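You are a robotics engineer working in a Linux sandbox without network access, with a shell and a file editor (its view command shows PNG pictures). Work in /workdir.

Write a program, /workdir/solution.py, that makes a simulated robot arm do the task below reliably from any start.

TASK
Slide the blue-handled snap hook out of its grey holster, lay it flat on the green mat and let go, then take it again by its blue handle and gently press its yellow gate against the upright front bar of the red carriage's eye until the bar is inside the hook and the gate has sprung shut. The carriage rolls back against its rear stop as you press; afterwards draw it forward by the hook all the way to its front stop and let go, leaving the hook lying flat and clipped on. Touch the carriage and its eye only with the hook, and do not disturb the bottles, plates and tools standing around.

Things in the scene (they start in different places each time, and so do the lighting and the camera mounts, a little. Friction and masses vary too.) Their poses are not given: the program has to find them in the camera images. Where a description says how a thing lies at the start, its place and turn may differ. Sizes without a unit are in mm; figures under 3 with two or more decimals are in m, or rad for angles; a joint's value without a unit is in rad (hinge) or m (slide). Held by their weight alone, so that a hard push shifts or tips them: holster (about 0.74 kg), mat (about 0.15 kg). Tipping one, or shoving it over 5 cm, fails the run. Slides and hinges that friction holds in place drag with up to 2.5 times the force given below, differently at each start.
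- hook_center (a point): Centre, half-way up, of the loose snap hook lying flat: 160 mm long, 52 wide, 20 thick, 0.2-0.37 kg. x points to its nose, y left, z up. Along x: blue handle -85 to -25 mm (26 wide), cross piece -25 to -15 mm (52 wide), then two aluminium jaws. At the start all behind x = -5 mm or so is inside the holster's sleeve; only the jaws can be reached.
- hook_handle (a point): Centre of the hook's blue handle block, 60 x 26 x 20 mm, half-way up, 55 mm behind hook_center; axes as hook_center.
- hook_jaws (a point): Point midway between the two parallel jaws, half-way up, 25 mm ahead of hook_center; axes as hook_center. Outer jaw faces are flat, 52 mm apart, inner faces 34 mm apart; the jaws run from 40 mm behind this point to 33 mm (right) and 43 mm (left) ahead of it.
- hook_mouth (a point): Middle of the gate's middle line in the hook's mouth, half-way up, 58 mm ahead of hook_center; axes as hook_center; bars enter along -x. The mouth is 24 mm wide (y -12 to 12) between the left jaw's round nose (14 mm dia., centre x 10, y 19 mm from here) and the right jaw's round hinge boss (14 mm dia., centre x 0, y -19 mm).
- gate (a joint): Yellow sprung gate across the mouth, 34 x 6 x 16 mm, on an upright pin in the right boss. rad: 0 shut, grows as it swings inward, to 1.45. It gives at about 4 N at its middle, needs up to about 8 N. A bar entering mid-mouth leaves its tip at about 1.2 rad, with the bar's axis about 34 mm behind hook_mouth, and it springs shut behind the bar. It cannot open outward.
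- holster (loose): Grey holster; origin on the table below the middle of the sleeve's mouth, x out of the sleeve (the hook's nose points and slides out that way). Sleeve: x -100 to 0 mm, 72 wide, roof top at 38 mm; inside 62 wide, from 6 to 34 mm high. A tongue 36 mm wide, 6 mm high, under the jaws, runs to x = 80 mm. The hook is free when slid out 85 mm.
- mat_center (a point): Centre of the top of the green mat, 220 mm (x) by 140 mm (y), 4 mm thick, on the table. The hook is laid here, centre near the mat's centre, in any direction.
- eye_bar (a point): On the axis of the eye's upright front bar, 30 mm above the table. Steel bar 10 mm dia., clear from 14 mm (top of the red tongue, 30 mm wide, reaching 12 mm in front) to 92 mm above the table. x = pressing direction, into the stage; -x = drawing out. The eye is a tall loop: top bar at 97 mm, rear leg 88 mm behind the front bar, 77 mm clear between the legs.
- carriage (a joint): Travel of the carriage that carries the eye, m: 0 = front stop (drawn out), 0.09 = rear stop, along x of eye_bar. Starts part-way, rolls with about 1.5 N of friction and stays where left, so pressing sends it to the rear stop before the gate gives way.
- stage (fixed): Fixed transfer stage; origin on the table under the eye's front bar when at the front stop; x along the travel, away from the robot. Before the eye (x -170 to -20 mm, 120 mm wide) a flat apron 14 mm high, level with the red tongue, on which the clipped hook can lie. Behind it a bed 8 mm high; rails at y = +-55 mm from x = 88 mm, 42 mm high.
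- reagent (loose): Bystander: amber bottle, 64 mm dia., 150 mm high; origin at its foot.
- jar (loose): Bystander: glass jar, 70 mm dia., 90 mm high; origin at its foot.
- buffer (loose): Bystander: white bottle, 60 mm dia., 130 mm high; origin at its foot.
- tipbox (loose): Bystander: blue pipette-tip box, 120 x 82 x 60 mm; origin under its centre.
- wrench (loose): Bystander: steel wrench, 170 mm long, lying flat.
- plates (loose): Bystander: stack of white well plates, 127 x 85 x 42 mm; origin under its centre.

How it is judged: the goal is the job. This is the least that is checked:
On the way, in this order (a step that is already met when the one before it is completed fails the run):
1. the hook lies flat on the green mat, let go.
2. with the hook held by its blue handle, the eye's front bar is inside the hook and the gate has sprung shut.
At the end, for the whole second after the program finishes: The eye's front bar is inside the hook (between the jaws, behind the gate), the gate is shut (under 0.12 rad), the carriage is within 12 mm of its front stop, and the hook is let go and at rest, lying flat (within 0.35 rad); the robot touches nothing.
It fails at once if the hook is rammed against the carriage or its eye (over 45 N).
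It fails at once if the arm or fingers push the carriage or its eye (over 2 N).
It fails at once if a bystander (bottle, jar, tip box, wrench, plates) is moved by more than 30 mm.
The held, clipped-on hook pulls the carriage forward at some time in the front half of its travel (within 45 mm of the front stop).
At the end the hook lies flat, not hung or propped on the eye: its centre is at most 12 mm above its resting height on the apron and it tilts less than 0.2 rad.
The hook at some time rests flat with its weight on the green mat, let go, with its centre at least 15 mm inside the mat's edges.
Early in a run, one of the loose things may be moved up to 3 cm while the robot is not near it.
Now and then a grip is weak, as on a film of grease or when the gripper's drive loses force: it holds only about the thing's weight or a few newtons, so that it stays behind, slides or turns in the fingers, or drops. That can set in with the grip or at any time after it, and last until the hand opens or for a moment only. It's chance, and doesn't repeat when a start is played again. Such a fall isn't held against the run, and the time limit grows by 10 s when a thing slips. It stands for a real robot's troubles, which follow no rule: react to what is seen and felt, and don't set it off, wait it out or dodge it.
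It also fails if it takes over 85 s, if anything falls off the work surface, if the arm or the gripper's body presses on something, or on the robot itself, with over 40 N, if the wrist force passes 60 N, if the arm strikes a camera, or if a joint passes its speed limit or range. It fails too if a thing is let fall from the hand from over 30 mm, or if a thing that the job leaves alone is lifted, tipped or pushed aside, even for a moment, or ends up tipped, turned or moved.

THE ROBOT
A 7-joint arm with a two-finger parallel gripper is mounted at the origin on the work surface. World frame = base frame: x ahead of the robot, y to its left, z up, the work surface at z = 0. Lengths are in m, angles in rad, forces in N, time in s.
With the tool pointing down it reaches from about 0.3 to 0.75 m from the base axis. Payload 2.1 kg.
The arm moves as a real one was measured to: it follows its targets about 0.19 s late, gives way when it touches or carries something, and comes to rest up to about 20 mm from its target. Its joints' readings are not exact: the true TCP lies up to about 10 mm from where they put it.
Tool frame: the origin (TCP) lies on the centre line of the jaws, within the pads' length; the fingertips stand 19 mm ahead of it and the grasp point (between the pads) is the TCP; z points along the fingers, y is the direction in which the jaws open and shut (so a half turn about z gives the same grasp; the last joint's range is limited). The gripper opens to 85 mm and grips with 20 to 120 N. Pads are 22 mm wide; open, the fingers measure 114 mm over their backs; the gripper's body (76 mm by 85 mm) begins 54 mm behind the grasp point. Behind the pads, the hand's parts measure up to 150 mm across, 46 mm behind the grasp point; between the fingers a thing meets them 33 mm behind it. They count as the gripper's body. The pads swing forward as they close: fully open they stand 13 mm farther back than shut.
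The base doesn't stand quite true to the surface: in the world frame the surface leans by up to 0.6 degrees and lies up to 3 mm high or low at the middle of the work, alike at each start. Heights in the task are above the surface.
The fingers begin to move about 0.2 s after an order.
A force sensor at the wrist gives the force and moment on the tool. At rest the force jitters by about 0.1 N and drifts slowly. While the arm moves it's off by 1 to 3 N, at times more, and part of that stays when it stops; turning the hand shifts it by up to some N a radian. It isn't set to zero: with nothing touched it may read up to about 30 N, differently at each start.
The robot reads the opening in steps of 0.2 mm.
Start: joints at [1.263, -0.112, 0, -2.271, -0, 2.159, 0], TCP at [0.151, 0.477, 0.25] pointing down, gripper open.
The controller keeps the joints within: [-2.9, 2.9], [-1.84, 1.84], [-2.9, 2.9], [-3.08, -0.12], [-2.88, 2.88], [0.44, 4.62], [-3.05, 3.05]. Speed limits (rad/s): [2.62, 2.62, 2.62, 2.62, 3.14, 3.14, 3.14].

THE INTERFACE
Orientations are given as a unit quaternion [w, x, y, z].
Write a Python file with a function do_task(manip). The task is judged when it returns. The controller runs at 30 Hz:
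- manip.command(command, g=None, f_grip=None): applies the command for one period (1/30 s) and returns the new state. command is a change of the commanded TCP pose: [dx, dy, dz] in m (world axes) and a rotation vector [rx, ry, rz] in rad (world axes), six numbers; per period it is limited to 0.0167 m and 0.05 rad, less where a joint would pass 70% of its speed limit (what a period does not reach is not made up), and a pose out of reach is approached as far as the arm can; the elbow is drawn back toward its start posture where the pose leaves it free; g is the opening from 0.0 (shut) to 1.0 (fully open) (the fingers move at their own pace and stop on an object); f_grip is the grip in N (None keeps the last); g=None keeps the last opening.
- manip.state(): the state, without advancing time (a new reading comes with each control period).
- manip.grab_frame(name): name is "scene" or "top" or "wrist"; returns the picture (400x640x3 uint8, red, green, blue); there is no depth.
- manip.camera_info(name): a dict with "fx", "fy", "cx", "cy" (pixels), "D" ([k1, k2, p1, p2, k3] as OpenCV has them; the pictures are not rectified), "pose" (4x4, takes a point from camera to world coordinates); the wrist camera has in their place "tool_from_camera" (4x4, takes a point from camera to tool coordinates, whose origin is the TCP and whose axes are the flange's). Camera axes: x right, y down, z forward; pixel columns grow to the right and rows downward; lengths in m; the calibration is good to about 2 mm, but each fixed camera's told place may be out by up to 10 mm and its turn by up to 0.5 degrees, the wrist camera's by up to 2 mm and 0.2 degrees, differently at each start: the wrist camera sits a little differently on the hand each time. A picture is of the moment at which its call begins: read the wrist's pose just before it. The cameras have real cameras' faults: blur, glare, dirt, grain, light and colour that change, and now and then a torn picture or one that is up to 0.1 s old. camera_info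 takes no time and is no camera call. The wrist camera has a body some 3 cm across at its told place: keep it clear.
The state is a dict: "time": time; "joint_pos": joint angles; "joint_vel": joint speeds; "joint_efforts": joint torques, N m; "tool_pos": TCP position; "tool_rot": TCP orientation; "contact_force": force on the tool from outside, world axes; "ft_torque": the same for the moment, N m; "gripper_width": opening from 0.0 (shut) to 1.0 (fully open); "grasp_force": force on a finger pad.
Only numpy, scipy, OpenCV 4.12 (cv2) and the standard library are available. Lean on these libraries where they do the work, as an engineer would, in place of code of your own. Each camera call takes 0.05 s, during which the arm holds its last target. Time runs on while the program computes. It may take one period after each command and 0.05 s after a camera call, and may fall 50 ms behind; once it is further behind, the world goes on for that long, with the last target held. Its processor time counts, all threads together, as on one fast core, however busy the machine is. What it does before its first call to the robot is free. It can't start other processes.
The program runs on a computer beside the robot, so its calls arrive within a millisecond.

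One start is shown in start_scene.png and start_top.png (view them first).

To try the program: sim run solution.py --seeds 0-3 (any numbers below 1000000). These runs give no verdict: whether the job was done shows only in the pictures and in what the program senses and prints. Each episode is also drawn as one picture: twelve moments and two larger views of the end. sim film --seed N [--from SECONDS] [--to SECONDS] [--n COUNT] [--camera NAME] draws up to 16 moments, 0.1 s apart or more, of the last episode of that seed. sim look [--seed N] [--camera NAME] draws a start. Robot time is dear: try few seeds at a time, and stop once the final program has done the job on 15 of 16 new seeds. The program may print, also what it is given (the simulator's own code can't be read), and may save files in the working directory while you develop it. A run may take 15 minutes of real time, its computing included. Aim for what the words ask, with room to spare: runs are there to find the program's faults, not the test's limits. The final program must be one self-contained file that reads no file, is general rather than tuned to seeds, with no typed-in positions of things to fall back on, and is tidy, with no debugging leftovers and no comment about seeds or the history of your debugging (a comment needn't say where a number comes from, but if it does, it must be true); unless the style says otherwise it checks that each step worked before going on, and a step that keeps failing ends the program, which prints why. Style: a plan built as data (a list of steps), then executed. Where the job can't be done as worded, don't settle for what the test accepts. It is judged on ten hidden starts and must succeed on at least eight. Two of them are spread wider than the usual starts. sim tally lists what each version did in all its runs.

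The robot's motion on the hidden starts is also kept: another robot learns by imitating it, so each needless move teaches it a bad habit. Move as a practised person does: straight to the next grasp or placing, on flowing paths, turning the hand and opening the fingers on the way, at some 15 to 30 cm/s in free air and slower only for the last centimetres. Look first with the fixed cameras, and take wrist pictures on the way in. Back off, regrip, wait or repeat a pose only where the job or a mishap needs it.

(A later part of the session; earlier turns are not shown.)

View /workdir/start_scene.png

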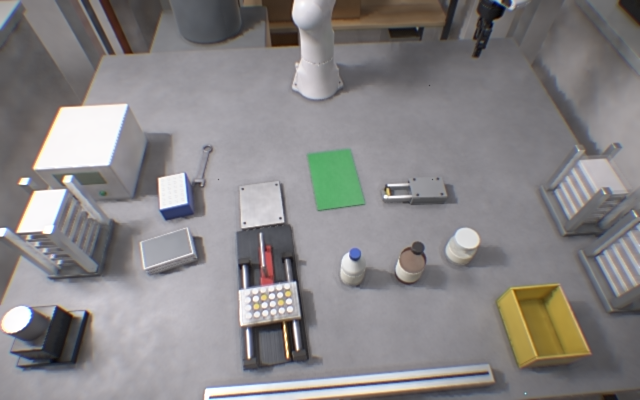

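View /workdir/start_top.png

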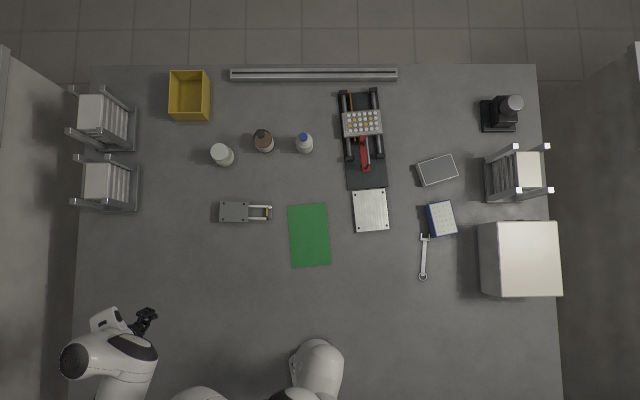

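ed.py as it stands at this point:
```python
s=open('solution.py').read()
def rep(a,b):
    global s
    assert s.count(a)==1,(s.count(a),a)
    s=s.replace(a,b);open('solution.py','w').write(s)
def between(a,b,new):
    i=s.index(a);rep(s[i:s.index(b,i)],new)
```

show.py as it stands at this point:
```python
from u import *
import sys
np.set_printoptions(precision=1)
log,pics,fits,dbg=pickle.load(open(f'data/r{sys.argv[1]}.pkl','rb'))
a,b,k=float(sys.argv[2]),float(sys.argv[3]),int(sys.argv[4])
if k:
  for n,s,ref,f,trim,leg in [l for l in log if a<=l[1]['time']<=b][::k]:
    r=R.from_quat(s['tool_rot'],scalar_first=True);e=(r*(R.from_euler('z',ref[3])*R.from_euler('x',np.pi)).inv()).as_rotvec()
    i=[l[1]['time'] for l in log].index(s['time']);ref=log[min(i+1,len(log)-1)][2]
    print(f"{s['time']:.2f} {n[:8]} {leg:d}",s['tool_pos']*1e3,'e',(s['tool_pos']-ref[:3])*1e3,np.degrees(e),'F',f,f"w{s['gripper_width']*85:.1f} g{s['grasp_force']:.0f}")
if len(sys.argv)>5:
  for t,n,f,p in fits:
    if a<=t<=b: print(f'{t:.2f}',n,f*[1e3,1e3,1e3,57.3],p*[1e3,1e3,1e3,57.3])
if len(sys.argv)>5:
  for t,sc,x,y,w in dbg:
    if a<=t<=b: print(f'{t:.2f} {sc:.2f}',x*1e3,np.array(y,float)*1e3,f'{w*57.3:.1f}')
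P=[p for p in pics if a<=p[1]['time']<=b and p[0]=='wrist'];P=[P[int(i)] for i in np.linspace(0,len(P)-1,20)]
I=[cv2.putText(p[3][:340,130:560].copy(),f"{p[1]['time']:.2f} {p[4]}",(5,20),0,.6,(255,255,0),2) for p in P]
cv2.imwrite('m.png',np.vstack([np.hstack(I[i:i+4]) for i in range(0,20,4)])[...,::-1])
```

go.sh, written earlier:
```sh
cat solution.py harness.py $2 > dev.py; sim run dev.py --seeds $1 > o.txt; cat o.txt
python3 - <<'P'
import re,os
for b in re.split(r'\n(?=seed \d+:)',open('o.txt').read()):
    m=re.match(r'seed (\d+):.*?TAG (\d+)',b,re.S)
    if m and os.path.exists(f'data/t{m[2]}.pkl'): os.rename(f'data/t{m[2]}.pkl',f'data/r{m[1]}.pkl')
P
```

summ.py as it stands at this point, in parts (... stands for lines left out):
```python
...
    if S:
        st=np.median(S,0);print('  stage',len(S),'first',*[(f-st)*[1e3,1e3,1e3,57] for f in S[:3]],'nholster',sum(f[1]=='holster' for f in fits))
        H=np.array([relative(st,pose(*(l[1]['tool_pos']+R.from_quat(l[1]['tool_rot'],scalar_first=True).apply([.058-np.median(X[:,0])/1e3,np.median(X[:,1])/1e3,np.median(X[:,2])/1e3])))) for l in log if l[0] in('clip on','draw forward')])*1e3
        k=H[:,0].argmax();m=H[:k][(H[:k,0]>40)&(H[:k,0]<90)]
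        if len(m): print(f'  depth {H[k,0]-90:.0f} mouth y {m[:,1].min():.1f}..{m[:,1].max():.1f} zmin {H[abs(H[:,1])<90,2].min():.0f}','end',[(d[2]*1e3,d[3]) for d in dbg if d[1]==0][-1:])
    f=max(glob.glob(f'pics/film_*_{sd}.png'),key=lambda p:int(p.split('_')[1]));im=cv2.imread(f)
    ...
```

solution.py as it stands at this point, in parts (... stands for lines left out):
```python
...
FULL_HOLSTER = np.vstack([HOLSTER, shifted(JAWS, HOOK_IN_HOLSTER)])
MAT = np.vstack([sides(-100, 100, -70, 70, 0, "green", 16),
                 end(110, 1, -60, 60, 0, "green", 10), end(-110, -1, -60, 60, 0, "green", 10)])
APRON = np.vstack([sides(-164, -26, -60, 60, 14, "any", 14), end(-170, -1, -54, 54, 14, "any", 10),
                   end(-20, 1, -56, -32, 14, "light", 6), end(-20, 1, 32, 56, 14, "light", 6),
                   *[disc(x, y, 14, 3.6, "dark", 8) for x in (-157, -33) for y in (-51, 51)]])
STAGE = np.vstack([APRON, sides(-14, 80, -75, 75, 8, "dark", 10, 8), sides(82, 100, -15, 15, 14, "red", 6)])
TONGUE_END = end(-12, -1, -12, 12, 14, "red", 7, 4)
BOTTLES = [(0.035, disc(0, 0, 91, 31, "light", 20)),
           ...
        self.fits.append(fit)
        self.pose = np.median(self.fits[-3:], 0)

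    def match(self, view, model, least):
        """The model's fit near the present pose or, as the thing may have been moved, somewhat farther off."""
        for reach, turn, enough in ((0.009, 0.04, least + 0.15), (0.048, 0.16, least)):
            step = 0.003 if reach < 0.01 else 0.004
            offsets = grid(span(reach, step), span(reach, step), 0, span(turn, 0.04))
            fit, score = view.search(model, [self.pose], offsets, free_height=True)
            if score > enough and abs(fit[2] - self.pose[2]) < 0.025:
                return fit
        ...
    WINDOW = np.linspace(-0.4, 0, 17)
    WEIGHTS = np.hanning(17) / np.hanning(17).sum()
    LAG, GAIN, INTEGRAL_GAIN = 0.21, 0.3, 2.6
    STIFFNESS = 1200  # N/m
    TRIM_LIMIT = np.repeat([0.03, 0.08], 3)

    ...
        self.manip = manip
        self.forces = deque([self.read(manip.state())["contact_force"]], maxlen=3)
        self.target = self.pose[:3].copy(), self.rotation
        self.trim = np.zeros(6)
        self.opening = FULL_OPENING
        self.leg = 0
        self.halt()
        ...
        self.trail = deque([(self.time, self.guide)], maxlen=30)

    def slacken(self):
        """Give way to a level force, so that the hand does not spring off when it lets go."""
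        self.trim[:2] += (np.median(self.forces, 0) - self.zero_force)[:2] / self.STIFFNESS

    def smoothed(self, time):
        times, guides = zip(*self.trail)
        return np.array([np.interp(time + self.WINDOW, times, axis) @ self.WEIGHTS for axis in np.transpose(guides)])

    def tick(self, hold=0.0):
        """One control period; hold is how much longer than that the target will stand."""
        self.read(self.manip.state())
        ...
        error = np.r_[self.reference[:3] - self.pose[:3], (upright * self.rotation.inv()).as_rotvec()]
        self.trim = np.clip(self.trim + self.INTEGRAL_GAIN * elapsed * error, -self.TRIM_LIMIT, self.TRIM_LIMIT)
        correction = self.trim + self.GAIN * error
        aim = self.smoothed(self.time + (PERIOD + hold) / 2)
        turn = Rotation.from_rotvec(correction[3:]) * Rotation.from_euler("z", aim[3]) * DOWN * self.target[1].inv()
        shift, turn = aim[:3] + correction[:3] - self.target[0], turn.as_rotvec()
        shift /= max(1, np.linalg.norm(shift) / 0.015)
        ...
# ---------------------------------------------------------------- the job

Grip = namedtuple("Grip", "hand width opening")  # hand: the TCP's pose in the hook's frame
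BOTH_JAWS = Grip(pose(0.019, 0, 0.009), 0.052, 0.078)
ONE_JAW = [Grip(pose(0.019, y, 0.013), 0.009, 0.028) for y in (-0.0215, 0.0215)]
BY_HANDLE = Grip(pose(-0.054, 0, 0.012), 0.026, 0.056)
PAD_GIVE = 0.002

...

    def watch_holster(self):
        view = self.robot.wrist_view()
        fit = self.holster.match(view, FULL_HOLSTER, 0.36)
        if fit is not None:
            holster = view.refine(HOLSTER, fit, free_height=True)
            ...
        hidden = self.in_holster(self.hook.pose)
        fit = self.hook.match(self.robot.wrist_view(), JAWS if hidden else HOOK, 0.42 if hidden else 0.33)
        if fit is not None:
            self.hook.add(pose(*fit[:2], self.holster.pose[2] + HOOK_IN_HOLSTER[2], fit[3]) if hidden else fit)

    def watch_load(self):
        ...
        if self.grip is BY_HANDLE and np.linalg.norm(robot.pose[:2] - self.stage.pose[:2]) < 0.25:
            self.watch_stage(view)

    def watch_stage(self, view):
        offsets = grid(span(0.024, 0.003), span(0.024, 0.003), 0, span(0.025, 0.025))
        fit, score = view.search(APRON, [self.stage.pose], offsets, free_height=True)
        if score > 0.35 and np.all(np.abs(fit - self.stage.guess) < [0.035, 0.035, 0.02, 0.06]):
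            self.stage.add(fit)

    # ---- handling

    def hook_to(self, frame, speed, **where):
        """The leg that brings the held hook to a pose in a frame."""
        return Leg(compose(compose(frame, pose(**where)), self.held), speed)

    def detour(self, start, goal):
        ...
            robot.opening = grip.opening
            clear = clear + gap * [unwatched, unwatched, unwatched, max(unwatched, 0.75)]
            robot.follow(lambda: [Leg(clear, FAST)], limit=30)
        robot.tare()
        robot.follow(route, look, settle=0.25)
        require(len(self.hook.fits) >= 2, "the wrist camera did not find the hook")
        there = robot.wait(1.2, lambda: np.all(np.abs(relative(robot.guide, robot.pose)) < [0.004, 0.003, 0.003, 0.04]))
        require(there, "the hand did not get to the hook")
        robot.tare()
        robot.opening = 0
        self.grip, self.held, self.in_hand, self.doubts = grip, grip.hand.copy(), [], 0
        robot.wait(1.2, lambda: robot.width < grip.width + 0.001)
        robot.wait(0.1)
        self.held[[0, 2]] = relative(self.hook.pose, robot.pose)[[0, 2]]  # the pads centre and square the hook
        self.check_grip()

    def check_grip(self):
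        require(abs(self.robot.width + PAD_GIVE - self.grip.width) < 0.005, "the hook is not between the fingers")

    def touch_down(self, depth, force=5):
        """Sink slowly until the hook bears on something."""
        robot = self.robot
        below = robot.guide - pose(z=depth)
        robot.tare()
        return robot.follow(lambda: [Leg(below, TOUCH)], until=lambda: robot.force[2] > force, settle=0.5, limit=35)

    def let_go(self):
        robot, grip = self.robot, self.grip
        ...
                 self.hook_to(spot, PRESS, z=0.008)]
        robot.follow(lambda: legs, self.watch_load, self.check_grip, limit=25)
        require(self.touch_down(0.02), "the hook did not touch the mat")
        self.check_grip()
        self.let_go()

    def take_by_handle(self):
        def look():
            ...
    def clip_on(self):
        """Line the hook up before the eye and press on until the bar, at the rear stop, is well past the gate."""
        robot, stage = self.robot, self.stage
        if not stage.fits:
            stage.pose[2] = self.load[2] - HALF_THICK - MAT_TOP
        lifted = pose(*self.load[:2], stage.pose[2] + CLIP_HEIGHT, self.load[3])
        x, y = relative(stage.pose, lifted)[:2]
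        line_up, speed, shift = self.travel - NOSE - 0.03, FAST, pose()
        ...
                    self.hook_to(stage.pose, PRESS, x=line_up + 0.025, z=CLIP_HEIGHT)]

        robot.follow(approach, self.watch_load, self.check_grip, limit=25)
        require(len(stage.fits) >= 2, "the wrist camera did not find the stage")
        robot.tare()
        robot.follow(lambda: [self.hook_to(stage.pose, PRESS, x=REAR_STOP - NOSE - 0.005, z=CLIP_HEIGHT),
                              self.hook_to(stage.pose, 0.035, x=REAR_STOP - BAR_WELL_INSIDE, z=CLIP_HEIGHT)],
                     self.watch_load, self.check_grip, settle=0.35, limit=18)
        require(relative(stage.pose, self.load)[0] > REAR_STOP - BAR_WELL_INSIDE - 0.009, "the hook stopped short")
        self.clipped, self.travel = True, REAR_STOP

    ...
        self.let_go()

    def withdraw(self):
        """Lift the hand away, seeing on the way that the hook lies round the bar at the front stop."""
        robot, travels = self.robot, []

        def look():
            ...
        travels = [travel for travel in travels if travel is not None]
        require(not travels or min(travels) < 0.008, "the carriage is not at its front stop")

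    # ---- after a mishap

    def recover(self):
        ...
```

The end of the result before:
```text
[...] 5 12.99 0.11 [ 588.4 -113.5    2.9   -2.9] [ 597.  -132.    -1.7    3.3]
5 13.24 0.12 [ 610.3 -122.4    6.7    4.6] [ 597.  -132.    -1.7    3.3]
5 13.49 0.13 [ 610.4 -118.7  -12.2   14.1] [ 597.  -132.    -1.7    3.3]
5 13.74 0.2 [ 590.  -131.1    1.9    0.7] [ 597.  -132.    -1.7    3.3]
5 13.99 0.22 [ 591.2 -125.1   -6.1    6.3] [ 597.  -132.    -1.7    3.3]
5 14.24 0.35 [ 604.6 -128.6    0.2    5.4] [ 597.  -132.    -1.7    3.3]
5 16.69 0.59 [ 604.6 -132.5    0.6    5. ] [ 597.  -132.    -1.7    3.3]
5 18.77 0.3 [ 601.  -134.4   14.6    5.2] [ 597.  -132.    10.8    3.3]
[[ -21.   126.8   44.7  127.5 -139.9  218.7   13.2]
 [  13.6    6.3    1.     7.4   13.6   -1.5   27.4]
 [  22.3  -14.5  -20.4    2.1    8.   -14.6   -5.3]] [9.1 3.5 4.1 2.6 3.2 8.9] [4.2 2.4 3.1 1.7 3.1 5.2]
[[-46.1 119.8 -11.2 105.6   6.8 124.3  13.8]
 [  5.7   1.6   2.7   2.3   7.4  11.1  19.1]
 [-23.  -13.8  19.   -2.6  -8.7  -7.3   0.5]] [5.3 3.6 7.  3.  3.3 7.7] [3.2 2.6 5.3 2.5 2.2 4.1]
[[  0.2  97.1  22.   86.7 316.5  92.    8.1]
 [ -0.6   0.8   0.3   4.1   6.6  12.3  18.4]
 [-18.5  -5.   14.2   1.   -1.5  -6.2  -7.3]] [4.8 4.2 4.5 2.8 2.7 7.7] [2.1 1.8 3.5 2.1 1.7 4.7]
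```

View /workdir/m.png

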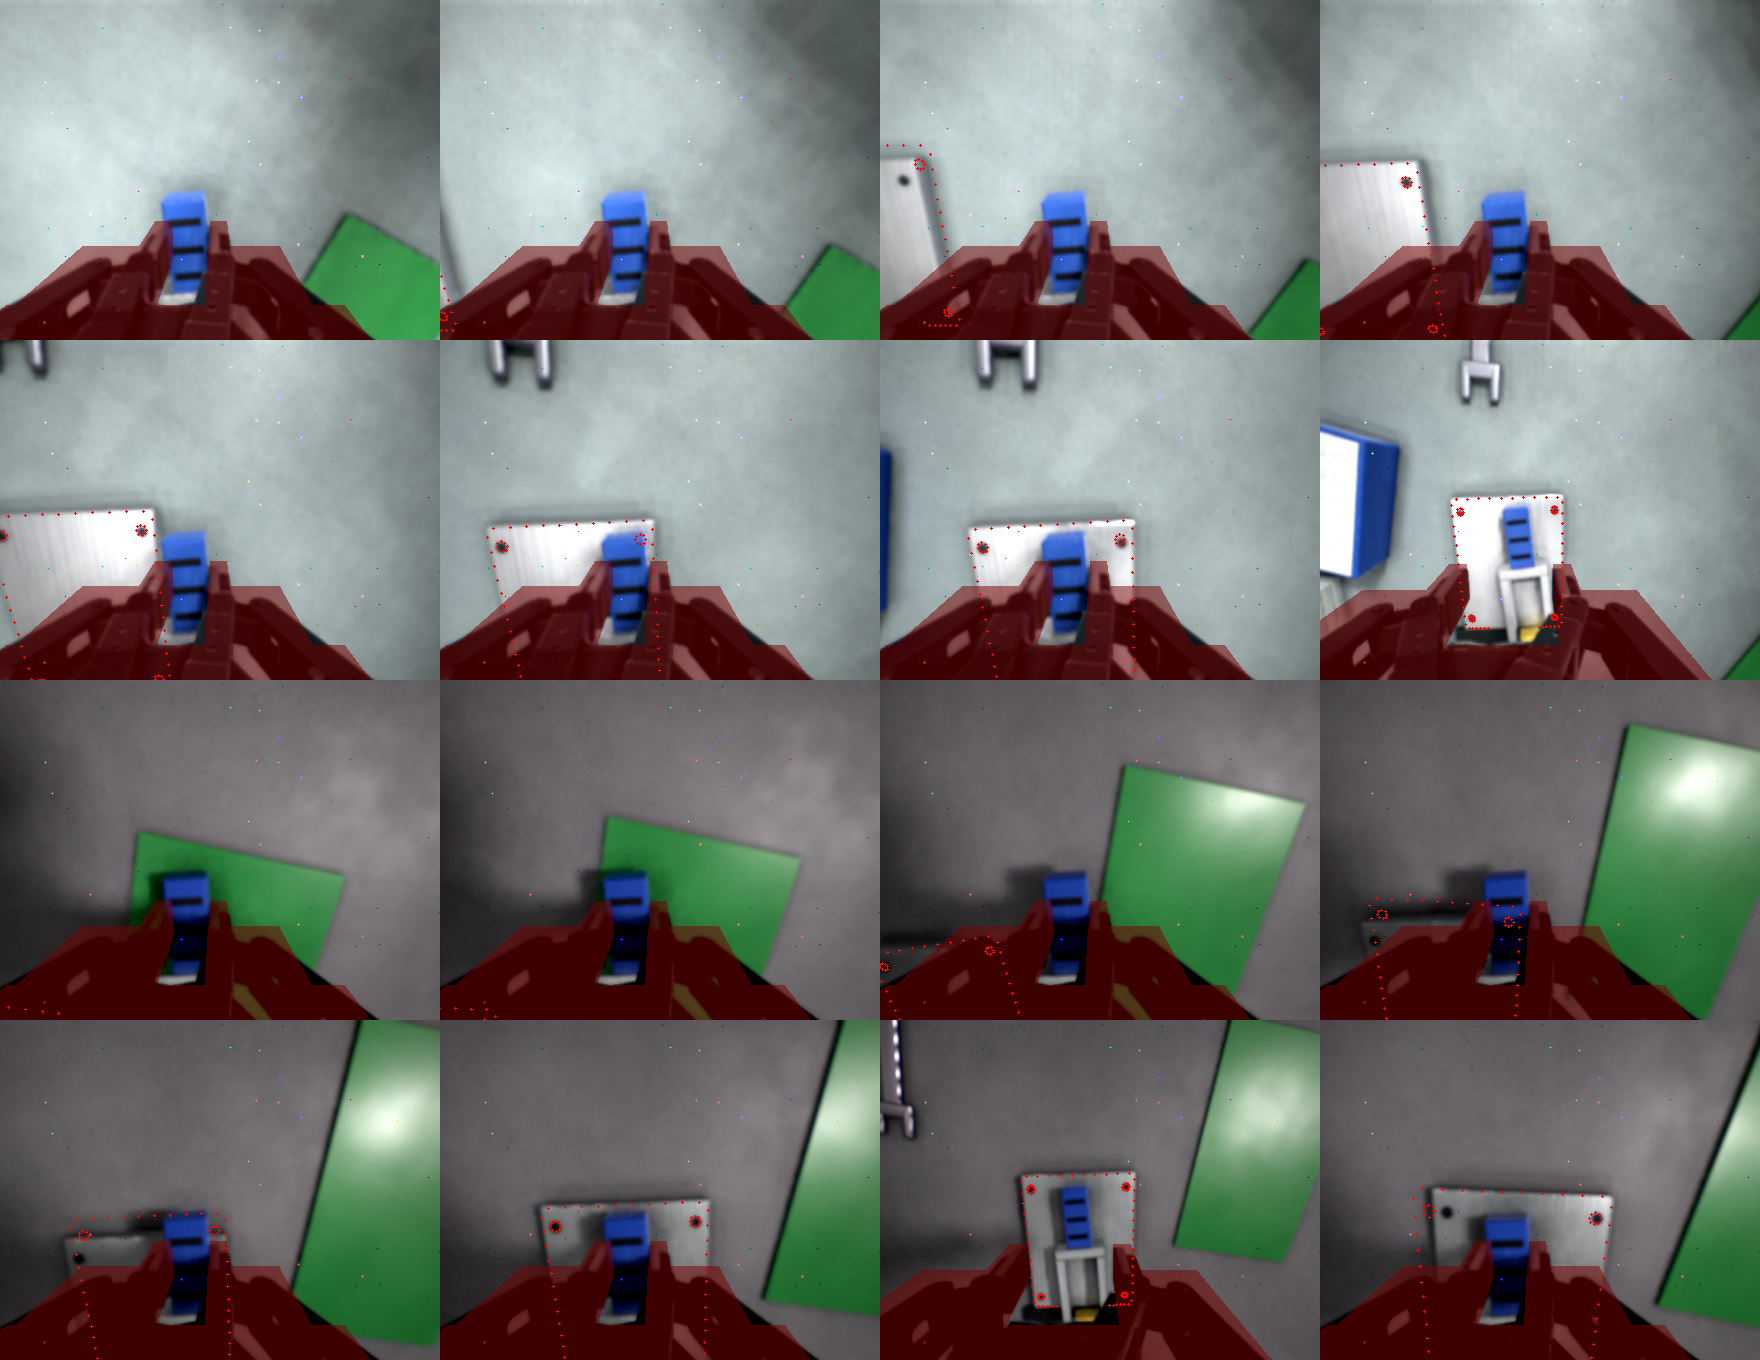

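```bash
cd /workdir; python3 - <<'E'
from ed import *
rep('''APRON = np.vstack([sides(-164''','''APRON_SCREWS = np.vstack([disc(x, y, 14, 3.6, "dark", 8) for x in (-157, -33) for y in (-51, 51)])
APRON = np.vstack([sides(-164''')
rep(''',
                   *[disc(x, y, 14, 3.6, "dark", 8) for x in (-157, -33) for y in (-51, 51)]])''',', APRON_SCREWS])')
between('    def watch_stage','    # ---- handling','''    def watch_stage(self, view):
        """Fit the apron, trusting only pictures that show at least two of its screws."""
        view.hide([compose(self.load, grid([-0.087, NOSE], [-0.015, 0.015], [-HALF_THICK, HALF_THICK]))])
        shifts = span(0.009 if len(self.stage.fits) > 2 else 0.027, 0.003)
        offsets = grid(shifts, shifts, span(0.005, 0.005), span(0.03, 0.03))
        fit, score = view.search(APRON, [self.stage.pose], offsets, free_height=True)
        if (score > 0.27 and view.scores(APRON_SCREWS, fit[None])[0] > 0.25
                and np.all(np.abs(fit - self.stage.guess) < [0.04, 0.04, 0.02, 0.08])):
            self.stage.add(fit)

''')
rep('''        if not stage.fits:
            stage.pose[2] = self.load[2] - HALF_THICK - MAT_TOP
''','')
rep('''        self.check_grip()
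        self.let_go()
''','''        self.check_grip()
        self.stage.pose[2] = self.load[2] - HALF_THICK - MAT_TOP
        self.let_go()
''')
between('        require(len(stage.fits) >= 2','        require(relative(stage.pose, self.load)[0] >','''        robot.tare()
        robot.follow(lambda: [self.hook_to(stage.pose, PRESS, x=REAR_STOP - NOSE + 0.012, z=CLIP_HEIGHT)],
                     self.watch_load, self.check_grip, limit=15)
        require(len(stage.fits) >= 2, "the wrist camera did not find the stage")
        robot.follow(lambda: [self.hook_to(stage.pose, 0.033, x=REAR_STOP - BAR_WELL_INSIDE, z=CLIP_HEIGHT)],
                     self.watch_load, self.check_grip, settle=0.35)
''')
# heights
rep('def match(self, view, model, least):','def match(self, view, model, least, free_height=False):')
rep('fit, score = view.search(model, [self.pose], offsets, free_height=True)','fit, score = view.search(model, [self.pose], offsets, free_height)')
rep('FULL_HOLSTER, 0.36)','FULL_HOLSTER, 0.36, free_height=True)')
rep('self.hook.add(pose(*fit[:2], self.holster.pose[2] + HOOK_IN_HOLSTER[2], fit[3]) if hidden else fit)','self.hook.add(fit)')
rep('pose(-0.054, 0, 0.012)','pose(-0.054, 0, 0.0145)')
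rep('pose(0.019, y, 0.013)','pose(0.019, y, 0.015)')
rep('pose(0.019, 0, 0.009)','pose(0.019, 0, 0.010)')
between('        robot, travels = self.robot, []','    # ---- after a mishap','''        robot, stage = self.robot, self.stage.pose
        away = robot.pose + pose(z=0.12)
        robot.tare()
        robot.follow(lambda: [Leg(away, 0.18)], settle=0.55, limit=35)
        views = [robot.wrist_view() for _ in range(3)]
        for view in views:
            fit = self.hook.match(view, HOOK, 0.3, free_height=True)
            if fit is not None:
                self.hook.add(fit)
        require(self.hook.fits, "the hook is not where it was laid")
        x, y, z, _ = relative(self.hook.pose, stage)
        travel = carriage_travel(views, stage)
        DEBUG(robot.time, 0, relative(self.hook.pose, stage), [travel], 0)
        require(0 < x < BAR_ON_GATE + 0.01 and abs(y) < 0.02, "the hook does not lie round the bar")
        require(-z < APRON_TOP + HALF_THICK + 0.012, "the hook does not lie flat")
        require(travel is None or travel < 0.009, "the carriage is not at its front stop")

''')
rep('seeing on the way that','and see that')
# control
rep('''        """Give way to a level force, so that the hand does not spring off when it lets go."""
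        self.trim[:2] += (np.median(self.forces, 0) - self.zero_force)[:2] / self.STIFFNESS''','''        """Give way to the force felt, so that the hand does not spring off when it lets go."""
        self.trim[:3] += (np.median(self.forces, 0) - self.zero_force) / self.STIFFNESS''')
rep('''        return robot.follow(lambda: [Leg(below, TOUCH)], until=lambda: robot.force[2] > force, settle=0.5, limit=35)
''','''        touched = robot.follow(lambda: [Leg(below, TOUCH)], until=lambda: robot.force[2] > 4.5, settle=0.6, limit=35)
        robot.slacken()
        return touched
''')
rep('depth, force=5)','depth)')
rep('''        aim = self.smoothed(self.time + (PERIOD + hold) / 2)
''','''        aim = self.past_friction(self.smoothed(self.time + (PERIOD + hold) / 2))
''')
rep('''    def tick(self''','''    def past_friction(self, aim):
        """The aim, led on by the play that friction leaves in reach, height and yaw."""
        outward = pose(yaw=np.arctan2(aim[1], aim[0]))
        moved = relative(outward, aim) - relative(outward, self.aim)
        self.aim, self.play = aim, np.clip(self.play + 2 * wrap(moved), -self.PLAY, self.PLAY)
        return aim + compose(outward, self.play) - outward

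    def tick(self''')
rep('        self.trim = np.zeros(6)\n','        self.trim, self.aim, self.play = np.zeros(6), self.pose, pose()\n')
rep('    STIFFNESS = 1200','    PLAY = pose(0.004, 0.001, 0.003, 0.017)\n    STIFFNESS = 1200')
E
sed -i 's/m=H\[:k\]\[(H\[:k,0\]>40)/m=H[:k][(abs(H[:k,1])<40)\&(H[:k,0]>60)/' summ.py
bash go.sh 4-5; python3 summ.py 4 5;python3 show.py 4 9 25 6
```

View /workdir/e.png

```text
seed 4: ran (25.91 s, 1.06 s of it while the program computed)
  peaks (forces smoothed over 0.04 s; joint_speed as a share of its limit): {'wrist_N': 9.44, 'joint_speed': 0.37}
  printed:
    [0.0 survey] [0.7 take by jaws] [5.6 lay on mat] [10.6 take by handle] [13.0 clip on] [19.3 draw forward] [22.2 lay on apron] [23.2 withdraw] Done: the hook lies clipped on, with the carriage at its front stop.
    TAG 34834174
seed 5: ran (24.82 s, 1.21 s of it while the program computed)
  peaks (forces smoothed over 0.04 s; joint_speed as a share of its limit): {'wrist_N': 10.84, 'joint_speed': 0.51}
  printed:
    [0.0 survey] [0.9 take by jaws] [5.6 lay on mat] [9.9 take by handle] [12.3 clip on] [18.0 draw forward] [21.0 lay on apron] [22.1 withdraw] Done: the hook lies clipped on, with the carriage at its front stop.
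    TAG 35887438
seed 4 drawn, picture: /workdir/pics/film_35_4.png
seed 5 drawn, picture: /workdir/pics/film_35_5.png
2 run
== seed 4
 F y jaws:[3 4 2] on mat:[4 2 6] handle:[2 1 2] lip on:[4 2 5] orward:[7 2 1]  apron:[9 2 6] thdraw:[1 1 2]
  jaw 9 sc 0.89 held0 [ 16.7 -21.5  15.4] med [ 14.3 -20.4  17.9   0.7] min [ 14.2 -20.5  17.6  -0.1] max [ 14.5 -20.1  18.6   0.9]
  hnd 38 sc 0.60 held0 [-51.9   0.   13.7] med [-52.9   0.8  16.2   0.2] min [-53.6   0.1  12.7  -2. ] max [-51.1   1.9  17.5   0.8]
  stage 32 first [ 5.   8.6  7.6 -0.8] [ 5.1  5.9  5.8 -0.3] [6.  1.3 5.2 0.7] nholster 7
  depth 51 mouth y -1.3..2.3 zmin 24 end [(array([ 53.1,   1.1, -27.3, -17.2]), array([-0.]))]
== seed 5
 F y jaws:[3 2 2] on mat:[2 3 6] handle:[2 1 2] lip on:[5 3 3] orward:[8 1 2]  apron:[10  3 10] thdraw:[1 1 1]
  jaw 7 sc 0.90 held0 [17.5  0.  10.6] med [22.9  1.   9.5  0.4] min [22.8  0.5  9.2  0. ] max [23.   1.  10.3  0.8]
  hnd 36 sc 0.58 held0 [-51.2   0.   12.6] med [-51.3  -0.2  11.2   0.3] min [-52.7  -1.9   8.   -1.3] max [-49.3   0.5  13.    0.7]
  stage 29 first [ 1.3  4.3 -0.9  0.3] [ 4.1  6.3 -1.2  0.5] [ 0.9  3.5 -0.7  0.3] nholster 7
  depth 49 mouth y -2.1..4.8 zmin 27 end [(array([ 52.6,   4.3, -30.1,  -6.9]), array([0.]))]
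9.01 lay on m 5 [499.4 155.9  56.9] e [-0.2  0.5  0.5] [0.2 0.  1.7] F [-1.6  0.4 -3.4] w6.5 g90
9.26 lay on m 0 [488.6 161.5  53.1] e [-1.1 -1.  -1.2] [ 0.1 -0.1  0.3] F [ 0.   0.  -0.6] w6.5 g90
9.46 lay on m 0 [483.9 160.8  48.3] e [-4.7 -2.4  2.9] [ 0.  -0.2  0.6] F [ 0.1 -0.1 -0.8] w6.5 g90
9.66 lay on m 0 [483.9 160.6  42.7] e [-4.8 -2.7  3.7] [ 0.2 -0.2  0.7] F [ 0.  -0.5 -0.4] w6.5 g90
9.86 lay on m 0 [483.1 159.9  35.3] e [-5.5 -3.3  0.3] [ 0.1 -0.1  0.7] F [-0.4 -0.8 -0.8] w6.5 g90
10.06 lay on m 0 [485.2 161.   30.8] e [-3.5 -2.2 -0.2] [-0.1 -0.1  0.8] F [-0.5 -0.4 -0.9] w6.5 g91
10.26 lay on m 0 [489.  161.9  30.6] e [ 0.3 -1.4  3.6] [-0.2 -0.4  0.9] F [-0.  -0.2  1.5] w6.5 g91
10.46 lay on m 0 [490.1 162.1  30.6] e [0.3 0.1 0. ] [-0.4 -0.5  0. ] F [-1.7  0.4  5.8] w6.5 g92
10.66 take by  0 [494.4 162.7  33.1] e [4.6 0.7 2.5] [ 0.  -0.8 -0.1] F [0. 0. 0.] w19.8 g0
10.91 take by  0 [496.9 162.4  34.7] e [7.  0.4 2.5] [ 0.3 -0.9 -0.1] F [ 0.3 -0.1  1. ] w28.1 g0
11.16 take by  1 [496.5 163.1  46.7] e [  5.    0.9 -10.1] [ 0.1 -0.2 -0.2] F [0.7 0.1 0.7] w28.1 g0
11.41 take by  2 [483.9 162.9  70.8] e [16.5  6.   1.3] [ 0.  -0.2 -0.2] F [1.  0.4 1.4] w28.1 g0
11.66 take by  3 [437.  151.4  69.6] e [7.  3.  2.8] [-0.6  1.1  0.2] F [0.4 0.7 1.5] w55.8 g0
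11.91 take by  4 [413.9 143.7  53.5] e [-9.8 -3.1  8.2] [-0.3  0.5  0.1] F [-0.7  0.1  0.9] w56.0 g0
12.31 take by  4 [416.7 145.2  35.7] e [-7.  -2.1  3.9] [ 0.2 -0.   0. ] F [ 0.4 -0.2  1.8] w56.0 g0
12.51 take by  4 [420.4 148.2  28.6] e [-3.3 -0.3 -1.1] [0.3 0.2 0.1] F [0.2 0.  0.8] w56.0 g0
12.71 take by  4 [424.2 150.9  28.1] e [ 0.9  1.  -1.5] [ 0.3  0.1 -0.1] F [0.6 0.3 0.1] w56.0 g0
12.91 take by  4 [424.6 151.5  28.4] e [ 1.4  1.3 -1.2] [ 0.2 -0.  -0.1] F [0.2 0.  0.2] w27.9 g0
13.16 clip on 0 [424.9 151.5  28.8] e [ 1.7  1.3 -0.9] [ 0.1 -0.1 -0.1] F [-0.5  0.6  2.4] w23.8 g90
13.41 clip on 1 [425.3 151.5  29.1] e [ 1.8  1.2 -2.3] [ 0.1 -0.2 -0. ] F [-0.2  0.6  0.9] w23.8 g89
13.66 clip on 1 [427.6 144.9  36.1] e [ 2.8 -2.4 -9.2] [-0.3 -0.   0. ] F [ 0.3  0.8 -4.3] w23.8 g89
13.91 clip on 1 [434.8 101.3  50.2] e [ 6.7  3.4 -0.1] [-0.5 -0.2 -0.1] F [ 0.4  1.3 -3.6] w23.8 g89
14.16 clip on 1 [432.7  29.2  53.5] e [ 1.7 -6.3  1.5] [-0.4  0.1 -0.6] F [ 1.8  1.7 -3.1] w23.8 g89
14.41 clip on 2 [432.4 -29.1  54.2] e [-1.5 -2.1  0.5] [-0.2  0.1 -0.6] F [-0.4  0.1 -4.6] w23.8 g89
14.66 clip on 2 [437.4 -78.9  60.4] e [-2.9  2.   5.8] [-0.  -0.4 -0.6] F [-0.3  0.1 -2.4] w23.8 g89
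14.91 clip on 2 [ 449.7 -120.    60.4] e [-2.9  1.9  6.2] [-0.  -0.4 -0.4] F [-0.3 -0.4 -3.3] w23.8 g89
15.16 clip on 2 [ 468.1 -158.7   56.4] e [-1.6  2.   0.6] [-0.1  0.  -0.1] F [-0.2  0.2 -3.5] w23.8 g89
15.41 clip on 3 [ 487.4 -199.    56.9] e [-0.5  0.  -0.6] [-0.2  0.1  0.3] F [ 0.7 -0.2 -2.6] w23.8 g89
15.66 clip on 3 [ 504.2 -237.7   58.5] e [-1.5 -1.2  0.3] [-0.3  0.2  1.2] F [-0.2 -0.  -3.6] w23.8 g89
15.91 clip on 0 [ 519.3 -250.1   52.4] e [-1.7 -3.4 -3.6] [-0.2  0.1  0.9] F [0. 0. 0.] w23.8 g89
16.16 clip on 0 [ 530.8 -239.9   44.6] e [ 0.6  1.4 -7. ] [0.3 0.1 1.8] F [ 1.1  1.1 -1.1] w23.8 g89
16.41 clip on 0 [ 538.1 -237.8   48.7] e [-1.2 -1.9 -1.8] [ 0.4 -0.2  1.1] F [ 0.8  1.1 -0.4] w23.8 g89
16.66 clip on 0 [ 545.4 -232.4   50.8] e [-4.7 -3.   1. ] [ 0.7 -0.1  0. ] F [-1.6  0.2  0.6] w23.8 g89
16.91 clip on 0 [ 554.4 -226.7   48.9] e [-6.5 -3.5 -0.4] [ 0.6  0.  -0.3] F [-2.4  1.5  1. ] w23.8 g89
17.16 clip on 0 [ 569.3 -217.9   48.4] e [-2.5 -0.8 -0.3] [ 0.2 -0.  -0.4] F [-1.3  0.8  0.5] w23.8 g89
17.46 clip on 0 [ 582.4 -210.7   48.1] e [-0.4  0.6 -0.3] [ 0.2  0.1 -0.4] F [-1.5  1.5  1.2] w23.8 g89
17.71 clip on 0 [ 592.3 -205.4   47.8] e [-1.3  0.4 -0.6] [ 0.1  0.2 -0.4] F [-1.8  1.8  0.5] w23.8 g89
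17.96 clip on 0 [ 597.9 -204.6   47.4] e [-3.4 -2.9 -1. ] [-0.1  0.4 -0.4] F [-4.   1.6  0.6] w23.8 g89
18.21 clip on 0 [ 607.5 -202.    47.7] e [-1.  -4.2 -0.9] [-0.2  0.1 -0.5] F [-3.7  0.   0.2] w23.8 g89
18.46 clip on 0 [ 619.3 -196.1   49.4] e [ 3.5 -2.3  0.7] [-0.2 -0.4 -0.5] F [-2.7 -1.6 -1. ] w23.8 g89
18.71 clip on 0 [ 629.8 -189.4   51. ] e [6.7 0.6 2.2] [-0.1 -0.8 -0.3] F [-1.3 -1.4 -0.2] w23.8 g89
18.96 clip on 0 [ 633.7 -176.7   49.2] e [3.2 9.5 0.3] [ 0.5 -0.1  0.3] F [ 1.1  1.  -0.6] w23.8 g89
19.21 clip on 0 [ 638.9 -177.8   49.1] e [1.  5.1 0. ] [ 0.3 -0.1  0. ] F [ 1.   1.3 -0.3] w23.8 g89
19.46 draw for 1 [ 643.6 -179.4   49.7] e [1.5 2.6 0.5] [ 0.1 -0.1  0. ] F [ 1.4  1.1 -0. ] w23.8 g89
19.71 draw for 1 [ 642.3 -182.7   49. ] e [ 1.7  0.6 -0.7] [-0.   0.1 -0.1] F [1.5 1.2 0.1] w23.8 g89
19.96 draw for 1 [ 628.1 -192.7   43.1] e [ 1.6 -1.5 -6.5] [ 0.1  1.1 -1.1] F [1.4 1.  0.1] w23.8 g89
20.21 draw for 1 [ 612.9 -201.9   47.4] e [ 1.6 -2.1 -2.2] [-0.1  0.7 -1.3] F [1.7 0.6 0.2] w23.8 g89
20.46 draw for 1 [ 599.8 -208.1   51.3] e [3.8 0.4 1.7] [-0.3 -0.1 -0.6] F [3.4 0.6 0.2] w23.8 g89
20.71 draw for 1 [ 583.4 -216.7   50.6] e [2.6 0.3 1. ] [-0.3 -0.1 -0.2] F [4.5 0.2 0.4] w23.8 g89
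20.96 draw for 1 [ 565.2 -226.4   49.8] e [-0.1 -1.1  0.5] [-0.2  0.1  0. ] F [3.7 0.4 0.6] w23.8 g89
21.21 draw for 2 [ 549.4 -233.9   48.5] e [-0.3 -0.6 -0.5] [-0.2  0.1  0.2] F [4.2 0.6 0.3] w23.8 g89
21.46 draw for 2 [ 535.5 -240.2   47.5] e [-0.6 -0.2 -1.1] [-0.1  0.2  0.3] F [4.3 0.9 0.4] w23.8 g89
21.71 draw for 2 [ 528.9 -242.9   47.2] e [-2.  -0.2 -0.6] [-0.1  0.1  0.2] F [3.5 0.9 0.4] w23.8 g89
21.96 draw for 2 [ 527.3 -243.7   46.9] e [0.8 1.3 0.1] [-0.1 -0.1  0.3] F [4.  0.9 0.2] w23.8 g89
22.21 draw for 2 [ 527.3 -244.1   46.4] e [0. 0. 0.] [-0.1 -0.4  0.4] F [ 7.3  0.4 -0.2] w23.8 g89
22.41 lay on a 0 [ 528.2 -243.2   46.6] e [0.9 0.9 0.2] [-0.1 -0.6  0.5] F [-7.   0.4  0.6] w23.8 g89
22.61 lay on a 0 [ 528.2 -242.    46.4] e [0.6 1.9 1.9] [ 0.  -0.5  0.6] F [-7.9  1.2  0.7] w23.8 g89
22.81 lay on a 0 [ 526.8 -241.4   43.4] e [-1.3  2.2  4.1] [ 0.1 -0.2  0.6] F [-8.4  1.   1.4] w23.8 g89
23.01 lay on a 0 [ 527.2 -241.6   42. ] e [ 0.5 -0.3  0. ] [ 0.2 -0.1 -0. ] F [-9.   1.2  5.5] w23.8 g90
23.21 withdraw 0 [ 527.5 -242.9   45.6] e [ 0.8 -1.7  3.7] [ 0.1 -0.3  0.2] F [0. 0. 0.] w37.0 g0
23.41 withdraw 0 [ 528.5 -243.7   51.4] e [ 1.9 -2.4  9.4] [ 0.  -0.5  0.2] F [ 0.2 -0.1  1.1] w56.0 g0
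23.61 withdraw 0 [ 526.8 -242.8   56.9] e [ 0.1 -1.5  3.1] [ 0.2 -0.1  0.3] F [ 0.  -0.2 -0.2] w56.0 g0
23.81 withdraw 0 [ 526.3 -242.2   84.1] e [-0.5 -0.4 -4.1] [0.3 0.  0.4] F [-0.1 -0.5  0.4] w56.0 g0
24.01 withdraw 0 [ 526.6 -241.6  127.4] e [-0.4  0.5  3.3] [ 0.3 -0.2  0.5] F [ 0.2 -0.9 -0.3] w56.0 g0
24.21 withdraw 0 [ 526.1 -241.3  162.5] e [-1.   1.2  6. ] [ 0.2 -0.5  0.6] F [ 1.2 -0.3  1.8] w56.0 g0
24.41 withdraw 0 [ 524.6 -241.3  169.5] e [-2.5  1.2  5.1] [ 0.1 -0.3  0.7] F [-0.1 -0.3  1.7] w56.0 g0
```

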